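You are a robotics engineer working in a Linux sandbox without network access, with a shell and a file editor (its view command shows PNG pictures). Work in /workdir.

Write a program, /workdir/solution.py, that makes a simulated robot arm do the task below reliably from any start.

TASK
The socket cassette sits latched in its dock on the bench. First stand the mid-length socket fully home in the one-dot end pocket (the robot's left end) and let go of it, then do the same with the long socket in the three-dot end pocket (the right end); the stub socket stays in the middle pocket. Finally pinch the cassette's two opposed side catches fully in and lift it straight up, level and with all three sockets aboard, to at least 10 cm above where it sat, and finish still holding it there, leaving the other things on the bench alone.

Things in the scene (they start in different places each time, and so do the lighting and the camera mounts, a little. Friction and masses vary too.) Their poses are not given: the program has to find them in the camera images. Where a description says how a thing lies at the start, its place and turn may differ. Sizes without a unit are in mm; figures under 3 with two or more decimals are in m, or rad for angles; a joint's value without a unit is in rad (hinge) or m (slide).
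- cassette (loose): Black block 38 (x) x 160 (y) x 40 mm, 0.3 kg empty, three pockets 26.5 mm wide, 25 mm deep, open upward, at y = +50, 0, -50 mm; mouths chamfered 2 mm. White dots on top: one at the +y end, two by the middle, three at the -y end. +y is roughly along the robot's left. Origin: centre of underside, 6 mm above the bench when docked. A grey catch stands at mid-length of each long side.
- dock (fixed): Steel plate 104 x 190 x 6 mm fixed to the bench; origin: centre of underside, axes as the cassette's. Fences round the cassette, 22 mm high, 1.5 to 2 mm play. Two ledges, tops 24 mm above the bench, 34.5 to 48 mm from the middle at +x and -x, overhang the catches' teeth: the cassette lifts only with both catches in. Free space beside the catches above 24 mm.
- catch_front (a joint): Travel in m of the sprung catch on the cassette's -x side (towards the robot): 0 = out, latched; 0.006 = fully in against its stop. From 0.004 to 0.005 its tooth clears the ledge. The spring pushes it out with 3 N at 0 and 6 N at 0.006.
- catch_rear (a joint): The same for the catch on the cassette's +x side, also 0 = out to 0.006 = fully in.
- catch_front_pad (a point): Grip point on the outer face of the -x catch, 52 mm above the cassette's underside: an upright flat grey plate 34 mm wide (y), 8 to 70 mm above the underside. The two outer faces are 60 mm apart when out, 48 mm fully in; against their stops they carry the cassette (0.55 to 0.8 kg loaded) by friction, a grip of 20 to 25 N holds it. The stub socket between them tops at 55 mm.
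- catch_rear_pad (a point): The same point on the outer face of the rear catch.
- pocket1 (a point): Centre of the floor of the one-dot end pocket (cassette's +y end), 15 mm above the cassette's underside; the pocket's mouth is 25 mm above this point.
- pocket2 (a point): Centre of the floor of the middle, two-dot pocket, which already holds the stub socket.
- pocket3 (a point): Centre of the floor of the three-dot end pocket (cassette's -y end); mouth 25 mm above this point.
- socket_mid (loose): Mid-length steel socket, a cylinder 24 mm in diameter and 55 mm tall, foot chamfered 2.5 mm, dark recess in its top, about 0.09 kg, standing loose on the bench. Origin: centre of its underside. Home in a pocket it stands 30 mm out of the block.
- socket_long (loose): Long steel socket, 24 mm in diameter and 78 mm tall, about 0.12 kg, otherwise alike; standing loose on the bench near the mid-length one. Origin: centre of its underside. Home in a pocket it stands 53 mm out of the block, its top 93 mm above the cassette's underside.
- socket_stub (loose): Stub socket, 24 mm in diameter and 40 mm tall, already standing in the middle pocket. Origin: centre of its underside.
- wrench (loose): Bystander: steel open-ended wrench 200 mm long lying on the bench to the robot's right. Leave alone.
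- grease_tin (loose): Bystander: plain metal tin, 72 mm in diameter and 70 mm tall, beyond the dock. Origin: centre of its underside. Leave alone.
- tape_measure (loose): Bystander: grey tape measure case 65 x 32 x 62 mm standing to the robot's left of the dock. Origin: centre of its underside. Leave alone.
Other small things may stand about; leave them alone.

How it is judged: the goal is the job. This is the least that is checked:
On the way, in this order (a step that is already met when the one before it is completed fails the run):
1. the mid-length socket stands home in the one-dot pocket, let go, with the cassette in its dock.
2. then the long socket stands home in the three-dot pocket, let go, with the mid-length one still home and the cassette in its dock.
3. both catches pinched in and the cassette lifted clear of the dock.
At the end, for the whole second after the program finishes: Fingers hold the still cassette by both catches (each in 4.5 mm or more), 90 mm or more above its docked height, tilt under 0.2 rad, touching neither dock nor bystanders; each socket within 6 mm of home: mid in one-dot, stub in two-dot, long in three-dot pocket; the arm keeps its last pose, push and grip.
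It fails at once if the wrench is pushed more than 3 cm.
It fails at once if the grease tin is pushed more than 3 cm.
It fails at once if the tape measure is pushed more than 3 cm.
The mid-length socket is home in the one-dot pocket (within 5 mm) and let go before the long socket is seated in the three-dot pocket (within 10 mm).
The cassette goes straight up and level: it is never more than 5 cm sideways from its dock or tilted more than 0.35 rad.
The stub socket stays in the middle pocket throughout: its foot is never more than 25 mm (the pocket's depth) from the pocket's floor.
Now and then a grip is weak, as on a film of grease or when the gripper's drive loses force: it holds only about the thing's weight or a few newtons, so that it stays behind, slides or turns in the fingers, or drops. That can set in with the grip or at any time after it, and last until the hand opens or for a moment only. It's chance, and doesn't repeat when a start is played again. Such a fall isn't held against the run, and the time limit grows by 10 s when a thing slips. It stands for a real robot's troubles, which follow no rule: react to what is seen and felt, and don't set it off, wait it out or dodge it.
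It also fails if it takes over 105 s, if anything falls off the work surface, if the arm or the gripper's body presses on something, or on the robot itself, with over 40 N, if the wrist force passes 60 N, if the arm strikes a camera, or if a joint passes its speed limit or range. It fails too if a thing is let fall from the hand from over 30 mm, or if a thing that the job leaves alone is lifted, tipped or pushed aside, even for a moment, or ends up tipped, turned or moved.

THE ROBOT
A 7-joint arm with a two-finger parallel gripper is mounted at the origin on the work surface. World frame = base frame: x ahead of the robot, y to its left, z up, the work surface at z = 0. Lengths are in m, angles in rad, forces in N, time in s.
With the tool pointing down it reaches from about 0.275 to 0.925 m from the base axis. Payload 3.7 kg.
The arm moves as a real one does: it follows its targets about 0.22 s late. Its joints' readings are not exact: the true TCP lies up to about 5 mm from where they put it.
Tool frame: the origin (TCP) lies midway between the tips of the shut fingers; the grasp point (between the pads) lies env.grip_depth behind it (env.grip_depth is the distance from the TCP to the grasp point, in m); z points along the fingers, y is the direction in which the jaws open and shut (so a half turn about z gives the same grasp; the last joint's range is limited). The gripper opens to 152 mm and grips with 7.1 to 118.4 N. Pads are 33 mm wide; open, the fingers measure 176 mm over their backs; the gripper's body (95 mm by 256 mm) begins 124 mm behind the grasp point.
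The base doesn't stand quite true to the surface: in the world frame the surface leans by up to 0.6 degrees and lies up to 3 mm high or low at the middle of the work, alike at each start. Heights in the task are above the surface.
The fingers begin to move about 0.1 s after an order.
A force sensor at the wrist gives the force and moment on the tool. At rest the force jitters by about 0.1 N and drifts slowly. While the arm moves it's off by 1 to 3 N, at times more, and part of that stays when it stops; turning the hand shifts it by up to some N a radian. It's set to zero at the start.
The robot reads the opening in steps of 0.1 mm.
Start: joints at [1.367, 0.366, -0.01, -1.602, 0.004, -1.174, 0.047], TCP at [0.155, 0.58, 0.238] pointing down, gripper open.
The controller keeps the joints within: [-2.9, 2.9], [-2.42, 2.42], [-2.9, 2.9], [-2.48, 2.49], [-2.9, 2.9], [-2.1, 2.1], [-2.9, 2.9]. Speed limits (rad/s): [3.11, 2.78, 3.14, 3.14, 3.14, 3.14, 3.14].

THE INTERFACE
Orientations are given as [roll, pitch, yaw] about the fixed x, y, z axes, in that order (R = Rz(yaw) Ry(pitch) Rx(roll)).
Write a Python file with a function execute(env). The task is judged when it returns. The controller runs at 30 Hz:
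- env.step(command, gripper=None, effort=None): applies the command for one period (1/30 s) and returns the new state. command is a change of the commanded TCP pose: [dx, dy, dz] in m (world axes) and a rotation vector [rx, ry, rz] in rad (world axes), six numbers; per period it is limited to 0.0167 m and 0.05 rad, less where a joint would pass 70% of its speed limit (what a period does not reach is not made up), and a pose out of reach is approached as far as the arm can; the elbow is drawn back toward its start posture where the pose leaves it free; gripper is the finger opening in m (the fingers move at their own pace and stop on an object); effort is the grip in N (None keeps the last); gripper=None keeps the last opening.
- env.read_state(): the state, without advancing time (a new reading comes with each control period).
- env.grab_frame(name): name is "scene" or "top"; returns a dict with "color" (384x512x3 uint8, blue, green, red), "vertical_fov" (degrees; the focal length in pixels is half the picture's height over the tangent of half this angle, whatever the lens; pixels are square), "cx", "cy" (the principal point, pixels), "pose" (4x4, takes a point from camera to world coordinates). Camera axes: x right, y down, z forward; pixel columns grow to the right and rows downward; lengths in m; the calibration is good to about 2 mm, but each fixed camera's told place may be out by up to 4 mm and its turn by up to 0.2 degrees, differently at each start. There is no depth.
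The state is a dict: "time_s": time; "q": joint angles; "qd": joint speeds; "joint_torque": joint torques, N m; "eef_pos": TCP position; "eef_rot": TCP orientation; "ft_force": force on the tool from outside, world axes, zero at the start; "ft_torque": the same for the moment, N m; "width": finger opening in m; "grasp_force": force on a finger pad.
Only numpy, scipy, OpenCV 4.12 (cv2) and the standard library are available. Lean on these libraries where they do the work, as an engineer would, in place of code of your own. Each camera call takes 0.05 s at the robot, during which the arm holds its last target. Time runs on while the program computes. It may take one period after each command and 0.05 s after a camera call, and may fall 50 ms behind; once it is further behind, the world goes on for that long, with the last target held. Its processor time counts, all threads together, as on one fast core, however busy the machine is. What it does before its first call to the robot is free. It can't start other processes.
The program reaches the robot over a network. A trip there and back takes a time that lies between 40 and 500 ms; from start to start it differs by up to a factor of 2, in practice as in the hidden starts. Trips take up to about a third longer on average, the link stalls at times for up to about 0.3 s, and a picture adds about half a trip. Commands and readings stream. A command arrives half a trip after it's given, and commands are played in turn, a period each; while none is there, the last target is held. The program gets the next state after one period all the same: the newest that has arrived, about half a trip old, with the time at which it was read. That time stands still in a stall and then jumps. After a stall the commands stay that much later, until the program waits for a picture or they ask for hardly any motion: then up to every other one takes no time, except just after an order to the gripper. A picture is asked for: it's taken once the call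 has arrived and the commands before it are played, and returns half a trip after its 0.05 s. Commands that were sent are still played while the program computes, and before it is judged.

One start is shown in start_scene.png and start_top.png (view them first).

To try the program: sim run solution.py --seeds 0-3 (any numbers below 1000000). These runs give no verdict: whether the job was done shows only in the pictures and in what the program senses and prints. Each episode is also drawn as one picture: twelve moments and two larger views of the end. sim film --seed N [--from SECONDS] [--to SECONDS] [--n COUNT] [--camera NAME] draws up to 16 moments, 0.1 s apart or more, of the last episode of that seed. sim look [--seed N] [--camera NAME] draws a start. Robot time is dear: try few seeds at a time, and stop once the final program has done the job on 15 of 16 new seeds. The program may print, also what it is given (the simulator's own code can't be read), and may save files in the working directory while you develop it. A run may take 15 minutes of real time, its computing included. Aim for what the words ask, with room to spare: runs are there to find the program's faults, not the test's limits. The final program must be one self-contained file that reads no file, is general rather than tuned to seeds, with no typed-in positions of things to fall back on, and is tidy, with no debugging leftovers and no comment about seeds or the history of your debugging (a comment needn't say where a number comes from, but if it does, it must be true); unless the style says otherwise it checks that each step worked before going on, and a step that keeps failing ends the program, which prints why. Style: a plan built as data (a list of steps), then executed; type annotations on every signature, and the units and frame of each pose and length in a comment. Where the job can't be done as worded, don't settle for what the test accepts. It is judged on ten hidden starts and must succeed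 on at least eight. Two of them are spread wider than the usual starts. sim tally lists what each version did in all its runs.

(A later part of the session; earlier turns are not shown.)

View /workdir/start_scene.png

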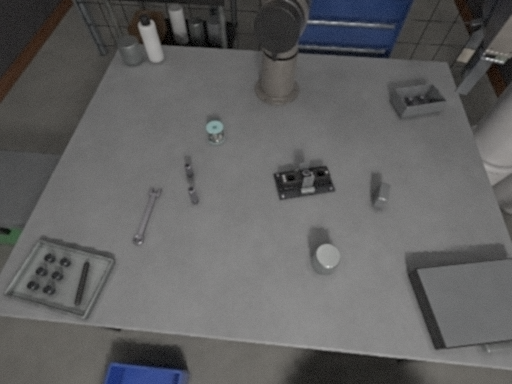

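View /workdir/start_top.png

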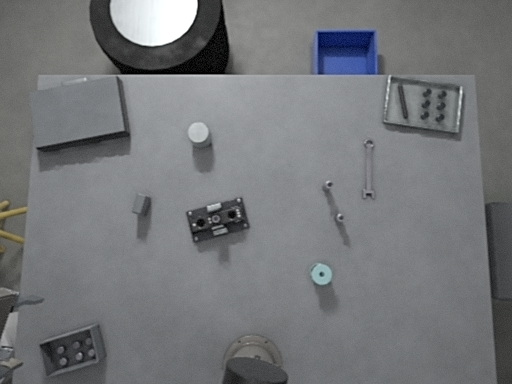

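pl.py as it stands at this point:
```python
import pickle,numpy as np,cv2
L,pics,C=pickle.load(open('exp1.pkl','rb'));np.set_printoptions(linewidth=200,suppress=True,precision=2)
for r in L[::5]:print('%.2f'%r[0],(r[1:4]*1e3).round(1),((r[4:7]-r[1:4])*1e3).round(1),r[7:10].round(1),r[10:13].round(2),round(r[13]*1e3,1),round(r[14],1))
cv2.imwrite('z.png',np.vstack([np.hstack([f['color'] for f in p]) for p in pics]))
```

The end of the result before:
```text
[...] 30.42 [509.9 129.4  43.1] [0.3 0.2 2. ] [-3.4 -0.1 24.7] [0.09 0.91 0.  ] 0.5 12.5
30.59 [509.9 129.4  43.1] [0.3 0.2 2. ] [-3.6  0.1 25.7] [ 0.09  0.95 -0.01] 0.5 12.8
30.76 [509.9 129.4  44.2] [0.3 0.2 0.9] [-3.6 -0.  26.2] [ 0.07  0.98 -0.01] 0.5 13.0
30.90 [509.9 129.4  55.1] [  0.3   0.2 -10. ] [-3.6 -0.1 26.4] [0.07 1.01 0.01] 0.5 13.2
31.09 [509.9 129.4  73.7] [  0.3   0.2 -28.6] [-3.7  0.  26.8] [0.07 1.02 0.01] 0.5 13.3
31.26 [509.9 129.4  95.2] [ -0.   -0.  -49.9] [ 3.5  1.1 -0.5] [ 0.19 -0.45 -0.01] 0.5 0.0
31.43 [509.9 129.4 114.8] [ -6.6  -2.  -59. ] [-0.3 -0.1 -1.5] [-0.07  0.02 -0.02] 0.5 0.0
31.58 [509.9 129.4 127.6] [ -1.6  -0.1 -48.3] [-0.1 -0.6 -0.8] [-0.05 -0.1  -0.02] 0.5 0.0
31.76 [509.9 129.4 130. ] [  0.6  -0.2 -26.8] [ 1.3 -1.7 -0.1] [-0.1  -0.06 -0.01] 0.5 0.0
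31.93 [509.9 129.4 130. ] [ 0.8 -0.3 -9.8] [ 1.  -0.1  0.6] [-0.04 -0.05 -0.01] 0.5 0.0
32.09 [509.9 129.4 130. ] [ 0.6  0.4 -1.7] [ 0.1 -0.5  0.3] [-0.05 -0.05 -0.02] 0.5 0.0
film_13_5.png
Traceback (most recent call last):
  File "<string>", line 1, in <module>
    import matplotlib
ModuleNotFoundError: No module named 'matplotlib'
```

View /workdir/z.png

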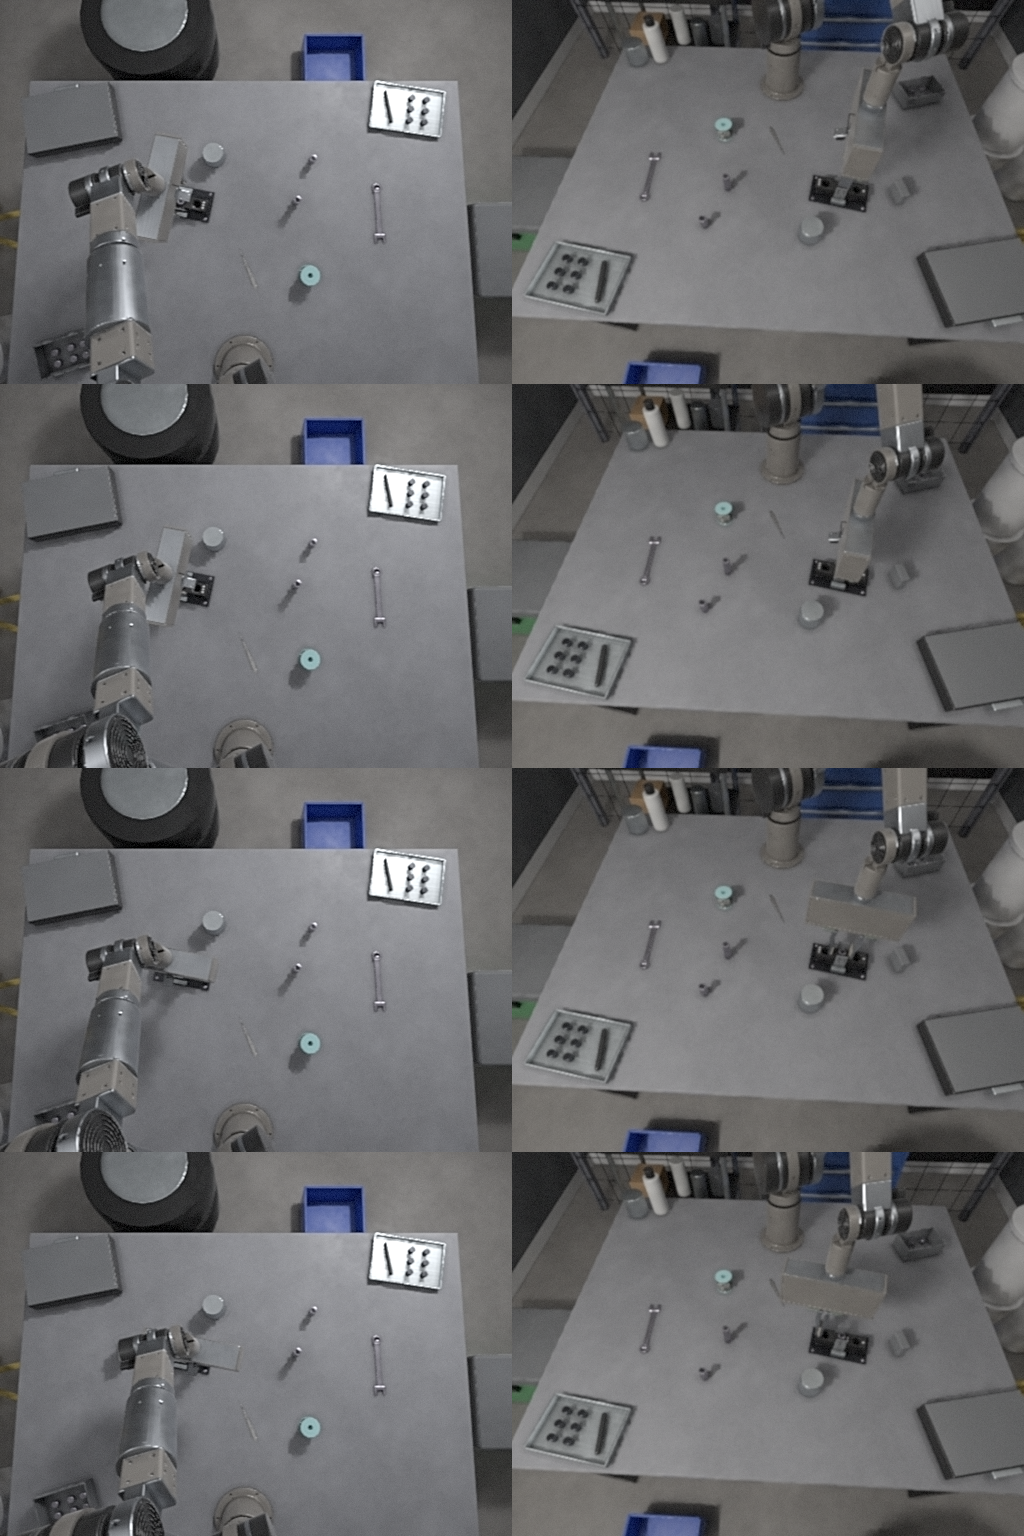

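```bash
cd /workdir; cat > pl.py <<'E'
import pickle,numpy as np,cv2
L,pics,C=pickle.load(open('exp1.pkl','rb'));np.set_printoptions(linewidth=200,suppress=True,precision=4)
for r in L[::6]:
  if r[0]<25.5:print('%.2f'%r[0],((r[4:7]-r[1:4])*1e3).round(1),r[9].round(1),r[15:18].round(3),r[18:])
E
python3 pl.py
```

```text
0.99 [-0.2  0.2  0.1] 0.3 [-3.142  0.002  1.309] [ 1.3668  0.3669 -0.01   -1.6026  0.004  -1.1737  0.0468]
1.20 [-9.   9.3  2.6] -0.2 [-3.142  0.002  1.309] [ 1.3668  0.3668 -0.01   -1.6026  0.004  -1.1737  0.0468]
1.39 [-29.4  30.3   8.6] -0.2 [-3.142  0.002  1.31 ] [ 1.3668  0.3669 -0.01   -1.6026  0.004  -1.1737  0.0464]
1.58 [-53.9  57.6  15.4] -0.2 [ 3.141 -0.     1.319] [ 1.3592  0.3642 -0.0119 -1.6112  0.0041 -1.1658  0.0271]
1.79 [-68.8  72.7  20.7] -0.1 [3.14  0.    1.318] [ 1.3275  0.3459 -0.0284 -1.6529  0.0089 -1.1431 -0.0211]
1.98 [-82.7  87.5  25.7] 1.3 [ 3.14  -0.001  1.321] [ 1.2828  0.327  -0.0478 -1.6999  0.0155 -1.1144 -0.0905]
2.19 [-89.8  95.3  28. ] -0.2 [ 3.14  -0.001  1.327] [ 1.2176  0.3093 -0.0732 -1.7541  0.0237 -1.0781 -0.1907]
2.40 [-97.1 102.9  30.2] 0.4 [ 3.14  -0.001  1.334] [ 1.1456  0.2994 -0.0976 -1.7979  0.032  -1.0444 -0.2982]
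2.59 [-99.1 105.4  31.3] 0.9 [ 3.14  -0.002  1.342] [ 1.0599  0.2978 -0.1216 -1.8319  0.041  -1.0119 -0.4197]
2.80 [-90.5  98.2  33.9] 0.5 [ 3.136 -0.01   1.349] [ 0.9526  0.2997 -0.1441 -1.8543  0.0517 -0.9794 -0.5625]
3.00 [-78.9  86.2  31.1] 0.9 [ 3.135 -0.011  1.356] [ 0.8444  0.3199 -0.158  -1.8597  0.0618 -0.9539 -0.6966]
3.20 [-66.7  65.3  23.2] 1.7 [ 3.139 -0.003  1.361] [ 0.7404  0.348  -0.1635 -1.8597  0.0701 -0.9354 -0.8162]
3.40 [-46.2  40.6  16.1] -0.3 [ 3.141 -0.001  1.364] [ 0.6495  0.377  -0.1637 -1.8453  0.0755 -0.9238 -0.9127]
3.59 [-22.5  13.3   9.8] -0.5 [3.139 0.001 1.363] [ 0.582   0.4004 -0.1636 -1.8281  0.0773 -0.9178 -0.9784]
3.79 [-6.   1.9  4.1] -0.6 [ 3.14  -0.001  1.368] [ 0.5388  0.4206 -0.1522 -1.8102  0.0777 -0.9145 -1.0159]
4.00 [-1.6  1.2  1.1] -0.3 [-3.141 -0.003  1.372] [ 0.5235  0.4285 -0.1416 -1.8042  0.0777 -0.9136 -1.0252]
4.20 [-1.   2.4  0.7] 0.1 [-3.139 -0.005  1.373] [ 0.5182  0.4287 -0.135  -1.8037  0.0777 -0.9131 -1.0253]
4.40 [0.1 1.6 0.5] 0.2 [-3.141 -0.003  1.376] [ 0.5134  0.4287 -0.129  -1.8037  0.0715 -0.9126 -1.0237]
5.40 [0.5 0.6 4.6] -0.5 [ 3.141 -0.002  1.375] [ 0.5024  0.4254 -0.1147 -1.807   0.0613 -0.9116 -1.0145]
5.59 [ 0.3  0.5 22.2] -0.1 [ 3.141 -0.002  1.375] [ 0.5024  0.4248 -0.1147 -1.8075  0.0613 -0.9116 -1.0144]
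5.80 [ 1.1  1.3 44.3] 0.7 [ 3.138 -0.005  1.375] [ 0.5     0.4248 -0.1114 -1.8129  0.0613 -0.9009 -1.014 ]
6.00 [ 1.9  1.1 53.2] 0.5 [ 3.135 -0.006  1.374] [ 0.4957  0.4398 -0.1063 -1.8285  0.0613 -0.8673 -1.014 ]
6.17 [ 0.9 -0.1 43.8] -0.2 [ 3.139 -0.001  1.374] [ 0.4914  0.4696 -0.101  -1.8468  0.0613 -0.8258 -1.0141]
6.40 [ 0.8 -1.  19.2] -0.9 [3.14  0.002 1.378] [ 0.4862  0.5034 -0.0945 -1.8672  0.0612 -0.7739 -1.0183]
6.60 [ 0.2 -0.4  4.8] -1.0 [-3.141  0.001  1.376] [ 0.4826  0.5225 -0.0898 -1.8783  0.0651 -0.7442 -1.0196]
6.80 [0.4 0.2 1.6] -0.2 [ 3.141 -0.001  1.376] [ 0.4805  0.5261 -0.087  -1.8815  0.0658 -0.7357 -1.0196]
7.00 [0.3 0.7 1.1] -0.1 [ 3.141 -0.002  1.376] [ 0.4788  0.5262 -0.0847 -1.8824  0.0658 -0.7341 -1.0196]
7.20 [-0.   1.   0.8] 0.2 [-3.141 -0.003  1.374] [ 0.4773  0.5261 -0.0826 -1.8831  0.0658 -0.7337 -1.0174]
7.40 [-0.3  1.3  0.5] 0.3 [-3.14  -0.003  1.373] [ 0.4759  0.5261 -0.0807 -1.8836  0.0658 -0.7335 -1.0154]
7.59 [-0.4  1.2  0.3] -0.0 [-3.14  -0.003  1.373] [ 0.4746  0.5261 -0.0789 -1.884   0.0641 -0.7334 -1.0139]
7.80 [0.1 0.6 0.2] 5.8 [-3.141 -0.002  1.374] [ 0.4733  0.5261 -0.0773 -1.8844  0.0605 -0.733  -1.0126]
7.99 [0.2 0.6 0.2] 10.2 [-3.141 -0.002  1.374] [ 0.4723  0.5261 -0.076  -1.8843  0.0594 -0.733  -1.0116]
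8.20 [0.4 0.6 0.1] 13.0 [-3.141 -0.001  1.374] [ 0.4713  0.5261 -0.0745 -1.8843  0.0579 -0.7331 -1.0105]
8.40 [0.5 0.5 0.1] 13.1 [-3.141 -0.001  1.374] [ 0.4703  0.5261 -0.0732 -1.8843  0.0568 -0.7331 -1.0095]
8.60 [0.6 0.5 0. ] 14.4 [-3.141 -0.001  1.374] [ 0.4694  0.526  -0.072  -1.8843  0.0558 -0.7332 -1.0087]
8.80 [ 0.6  0.5 -0.1] 13.8 [-3.141 -0.001  1.374] [ 0.4685  0.526  -0.0708 -1.8845  0.0549 -0.7331 -1.0079]
9.00 [ 0.1  0.6 -0.4] 14.2 [-3.14  -0.001  1.374] [ 0.4677  0.5261 -0.0696 -1.8852  0.0548 -0.733  -1.0072]
9.18 [ 0.3  0.6 -0.4] 14.4 [-3.14  -0.001  1.374] [ 0.4671  0.5261 -0.0686 -1.8852  0.0534 -0.733  -1.0065]
9.40 [ 0.3  0.6 -0.5] 14.3 [-3.14  -0.     1.374] [ 0.4664  0.5261 -0.0676 -1.8852  0.0526 -0.7331 -1.0057]
9.60 [ 0.6  0.5 -0.4] 30.7 [-3.14  -0.     1.375] [ 0.4659  0.5259 -0.0671 -1.8851  0.052  -0.7331 -1.0054]
9.80 [ 0.6  0.6 -0.4] 34.9 [-3.14  -0.001  1.374] [ 0.4652  0.5259 -0.0664 -1.885   0.0519 -0.7332 -1.0047]
10.00 [ 0.6  0.6 -0.4] 37.8 [-3.14  -0.     1.375] [ 0.4648  0.5259 -0.0655 -1.8851  0.0506 -0.7333 -1.004 ]
10.19 [ 0.6  0.6 -0.5] 40.3 [-3.14  -0.     1.375] [ 0.4644  0.5259 -0.0649 -1.8851  0.0501 -0.7334 -1.0036]
10.40 [ 0.6  0.6 -0.5] 42.8 [-3.14  -0.     1.375] [ 0.4639  0.5259 -0.0642 -1.8851  0.0496 -0.7335 -1.0031]
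10.60 [ 0.7  0.6 -0.5] 45.3 [-3.14   0.     1.375] [ 0.4635  0.5258 -0.0637 -1.8851  0.0491 -0.7336 -1.0027]
11.53 [ 0.7  0.6 -0.6] 51.3 [-3.14   0.     1.375] [ 0.4624  0.5258 -0.0622 -1.8851  0.048  -0.7338 -1.0016]
11.73 [ 0.7  0.6 -0.6] 51.7 [-3.14   0.     1.375] [ 0.4624  0.5258 -0.0622 -1.8851  0.048  -0.7338 -1.0016]
11.93 [-0.2  0.7 -1.5] 0.4 [-3.139  0.     1.375] [ 0.4624  0.5262 -0.0613 -1.8875  0.048  -0.7313 -1.0016]
12.12 [-1.   0.6 -1.9] 0.2 [-3.138  0.     1.375] [ 0.4619  0.5261 -0.0606 -1.8887  0.048  -0.7313 -1.0009]
12.32 [-0.5 -0.4 -1.9] -0.2 [-3.139  0.001  1.374] [ 0.4606  0.5261 -0.0603 -1.8887  0.0464 -0.7313 -1.0007]
12.53 [ 0.2  0.2 -0.3] 0.0 [-3.141 -0.001  1.375] [ 0.4605  0.5227 -0.0599 -1.8887  0.0462 -0.7313 -1.0004]
12.72 [  0.5   0.5 -13.1] 0.3 [ 3.141 -0.002  1.375] [ 0.4605  0.5215 -0.0596 -1.8887  0.046  -0.7313 -1.0002]
12.93 [  0.8   0.7 -34.3] -0.8 [ 3.14  -0.002  1.375] [ 0.4605  0.5201 -0.0593 -1.8887  0.0456 -0.7313 -0.9998]
13.13 [ -4.4  -1.5 -41.2] -1.8 [-3.136  0.002  1.375] [ 0.4604  0.5045 -0.0593 -1.888   0.0438 -0.7561 -0.9981]
13.33 [ -1.3  -0.  -20.9] 0.2 [-3.14  -0.001  1.375] [ 0.4605  0.4763 -0.0593 -1.8685  0.0406 -0.7986 -0.9954]
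13.53 [ 0.4  0.7 -4.1] 0.8 [ 3.141 -0.003  1.374] [ 0.4605  0.4552 -0.0593 -1.853   0.0381 -0.8321 -0.9928]
13.72 [ 0.9 -0.3 -0.2] -0.6 [ 3.141 -0.002  1.349] [ 0.4615  0.4516 -0.0624 -1.8478  0.038  -0.842  -0.9691]
13.93 [ 2.7 -2.8  3.3] 0.2 [ 3.135 -0.001  1.239] [ 0.4792  0.4516 -0.0886 -1.8414  0.0465 -0.8456 -0.8701]
14.13 [ 3.6 -2.   6.6] 0.1 [ 3.133 -0.007  1.04 ] [ 0.5113  0.4554 -0.1321 -1.8314  0.0733 -0.8488 -0.6957]
14.32 [ 3.3 -2.   6.4] 0.5 [ 3.135 -0.008  0.817] [ 0.5459  0.4671 -0.1797 -1.8208  0.1034 -0.8526 -0.4991]
14.53 [ 3.1 -2.   6.2] 0.3 [ 3.137 -0.009  0.526] [ 0.5882  0.4828 -0.239  -1.8075  0.1422 -0.8582 -0.243 ]
14.73 [ 3.  -2.   6.1] 0.4 [ 3.14  -0.01   0.265] [ 0.6231  0.4971 -0.2889 -1.7963  0.1759 -0.8639 -0.0111]
14.93 [ 3.  -2.1  6.4] -0.2 [ 3.142 -0.01   0.042] [ 0.6492  0.5087 -0.3269 -1.7878  0.2021 -0.8688  0.1896]
15.13 [ 3.  -2.3 18.7] 0.3 [-3.141 -0.01  -0.113] [ 0.6622  0.5148 -0.3462 -1.7835  0.2154 -0.8715  0.3329]
15.26 [ 3.  -2.3 39.1] -0.1 [-3.14  -0.01  -0.164] [ 0.663   0.5152 -0.3474 -1.7833  0.2161 -0.8716  0.3826]
15.53 [ 3.9  3.6 43.6] -1.2 [-3.137 -0.008 -0.19 ] [ 0.6553  0.5266 -0.3282 -1.7886  0.2161 -0.852   0.4169]
15.73 [ 0.9  2.5 28.6] -0.4 [-3.139 -0.003 -0.195] [ 0.64    0.5416 -0.3083 -1.8067  0.2161 -0.8226  0.4214]
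15.93 [-0.   1.2 10.5] -0.4 [-3.141 -0.    -0.197] [ 0.6216  0.5597 -0.2847 -1.825   0.213  -0.786   0.4242]
16.13 [-0.1  0.4  2. ] 0.1 [ 3.141 -0.    -0.197] [ 0.6077  0.5662 -0.2658 -1.8351  0.2039 -0.7669  0.431 ]
16.33 [-0.4  0.  -0.7] 0.1 [ 3.14   0.001 -0.196] [ 0.5978  0.5663 -0.2513 -1.8396  0.1927 -0.7613  0.4403]
16.53 [-1.2 -0.4 -2.8] -0.8 [ 3.137  0.003 -0.196] [ 0.5889  0.5662 -0.238  -1.843   0.1818 -0.7588  0.4497]
17.56 [0.2 0.5 0.7] 0.0 [ 3.141 -0.001 -0.196] [ 0.5654  0.5503 -0.204  -1.8514  0.1541 -0.754   0.4741]
17.77 [0.2 0.5 0.7] -0.4 [ 3.141 -0.001 -0.196] [ 0.5652  0.5502 -0.2037 -1.8515  0.1538 -0.754   0.4744]
17.97 [0.9 2.1 0.9] 3.1 [-3.139 -0.003 -0.196] [ 0.5616  0.5484 -0.197  -1.8524  0.1509 -0.7513  0.4786]
18.17 [0.9 2.  1. ] 1.7 [-3.14  -0.003 -0.195] [ 0.5555  0.546  -0.1883 -1.8542  0.1433 -0.751   0.4847]
18.36 [0.8 2.  1. ] 2.0 [-3.14  -0.002 -0.195] [ 0.5495  0.5438 -0.1797 -1.8563  0.1366 -0.7502  0.4908]
18.56 [0.8 2.  1. ] 2.1 [-3.14  -0.002 -0.195] [ 0.5435  0.5416 -0.1713 -1.8584  0.1299 -0.7492  0.4967]
18.77 [0.8 2.  1. ] 2.4 [-3.139 -0.002 -0.195] [ 0.5377  0.5395 -0.163  -1.8604  0.1234 -0.7482  0.5025]
18.96 [0.7 2.  1. ] 2.0 [-3.14  -0.002 -0.195] [ 0.5327  0.5377 -0.156  -1.8621  0.1179 -0.7475  0.5075]
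19.15 [0.7 2.  1. ] 2.2 [-3.139 -0.002 -0.195] [ 0.528   0.536  -0.1493 -1.8637  0.1127 -0.7467  0.5122]
19.35 [0.7 2.  1. ] 2.1 [-3.14  -0.002 -0.195] [ 0.5234  0.5344 -0.1429 -1.8653  0.1076 -0.746   0.5167]
19.57 [0.7 2.  1. ] 2.3 [-3.139 -0.002 -0.195] [ 0.5188  0.5328 -0.1364 -1.8669  0.1026 -0.7454  0.5213]
19.77 [0.7 2.  1. ] 2.3 [-3.14  -0.002 -0.195] [ 0.5148  0.5315 -0.1308 -1.8683  0.0982 -0.7448  0.5252]
19.97 [ 0.2 -0.3  0.6] 0.1 [ 3.141 -0.001 -0.197] [ 0.5101  0.5307 -0.1271 -1.8709  0.0926 -0.745   0.5288]
20.17 [0.1 0.1 0.7] 0.1 [ 3.141 -0.001 -0.196] [ 0.5068  0.5295 -0.1219 -1.8717  0.0892 -0.745   0.5322]
20.37 [-0.1  0.3  0.7] 0.0 [ 3.141 -0.001 -0.196] [ 0.5038  0.5283 -0.1172 -1.8727  0.0858 -0.745   0.5353]
20.57 [-0.2  0.3 -3.9] 0.3 [ 3.141 -0.001 -0.196] [ 0.5008  0.5274 -0.113  -1.8737  0.0826 -0.745   0.5382]
20.77 [  0.3   0.5 -22. ] -0.1 [ 3.142 -0.002 -0.196] [ 0.498   0.5264 -0.1091 -1.8746  0.0796 -0.7434  0.541 ]
20.97 [  0.9   0.5 -37.6] -0.2 [-3.14  -0.004 -0.196] [ 0.496   0.5197 -0.1061 -1.8747  0.0756 -0.7467  0.5445]
21.17 [ -3.6  -1.1 -30.2] 0.5 [ 3.139  0.003 -0.196] [ 0.4954  0.4971 -0.105  -1.8685  0.0696 -0.7835  0.5499]
21.37 [  1.6   9.8 -10. ] 1.4 [-3.141 -0.002 -0.196] [ 0.4949  0.4716 -0.1037 -1.8496  0.0632 -0.8219  0.5555]
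21.57 [ 5.6 27.8 -1. ] 0.5 [-3.141 -0.002 -0.196] [ 0.4925  0.4594 -0.1013 -1.8424  0.0593 -0.8404  0.5579]
21.77 [12.2 42.3  2.5] 1.6 [-3.138 -0.006 -0.197] [ 0.4804  0.4526 -0.1005 -1.8434  0.058  -0.8418  0.5482]
21.97 [ 8.  41.3  1.5] -0.4 [ 3.141  0.001 -0.194] [ 0.4571  0.4403 -0.1005 -1.8672  0.0579 -0.8379  0.5209]
22.16 [ 5.1 28.3  1. ] -0.2 [-3.141 -0.    -0.191] [ 0.4304  0.4275 -0.102  -1.8909  0.0579 -0.8258  0.4894]
22.37 [2.1 8.8 7. ] 0.5 [ 3.14  -0.002 -0.195] [ 0.405   0.4167 -0.1087 -1.9101  0.0579 -0.817   0.4606]
22.55 [ 0.9  1.5 18.3] 0.1 [ 3.141 -0.002 -0.196] [ 0.3939  0.4128 -0.1097 -1.9178  0.0579 -0.8126  0.4493]
22.75 [ 1.7 -0.6 29.3] 0.0 [-3.141 -0.007 -0.197] [ 0.3901  0.4128 -0.1097 -1.9241  0.0579 -0.8011  0.4465]
22.97 [ 2.2 -2.4 29.2] -0.2 [ 3.142 -0.009 -0.198] [ 0.3867  0.4261 -0.1083 -1.9345  0.0579 -0.7762  0.4449]
23.16 [ 0.6 -0.6 17.5] -0.7 [ 3.141 -0.003 -0.196] [ 0.3835  0.4477 -0.1015 -1.945   0.0611 -0.7497  0.4434]
23.37 [0.1 0.  6. ] -0.2 [ 3.141 -0.001 -0.196] [ 0.3805  0.4641 -0.097  -1.9537  0.0634 -0.726   0.4422]
23.57 [0.1 0.3 1.6] -0.1 [ 3.141 -0.001 -0.196] [ 0.3788  0.4702 -0.0947 -1.9574  0.0639 -0.716   0.442 ]
23.77 [0.3 0.6 1.1] -0.1 [-3.141 -0.002 -0.196] [ 0.3778  0.4705 -0.0932 -1.9583  0.0639 -0.7139  0.442 ]
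23.97 [0.2 0.8 0.9] 0.1 [-3.141 -0.001 -0.195] [ 0.3769  0.4705 -0.092  -1.9587  0.0639 -0.7135  0.442 ]
24.16 [0.  1.  0.7] -0.1 [-3.14  -0.001 -0.196] [ 0.3761  0.4705 -0.0909 -1.959   0.0639 -0.7134  0.4429]
25.09 [0.1 0.5 1.1] -0.1 [ 3.141 -0.001 -0.196] [ 0.3745  0.4705 -0.0888 -1.9595  0.0606 -0.7132  0.4457]
25.29 [0.1 0.4 1.7] -0.2 [ 3.141 -0.001 -0.196] [ 0.3745  0.4705 -0.0888 -1.9595  0.0603 -0.7132  0.4458]
25.49 [0.8 0.9 2.3] 0.2 [-3.141 -0.003 -0.195] [ 0.3745  0.4705 -0.0882 -1.9595  0.0599 -0.7116  0.4461]
```

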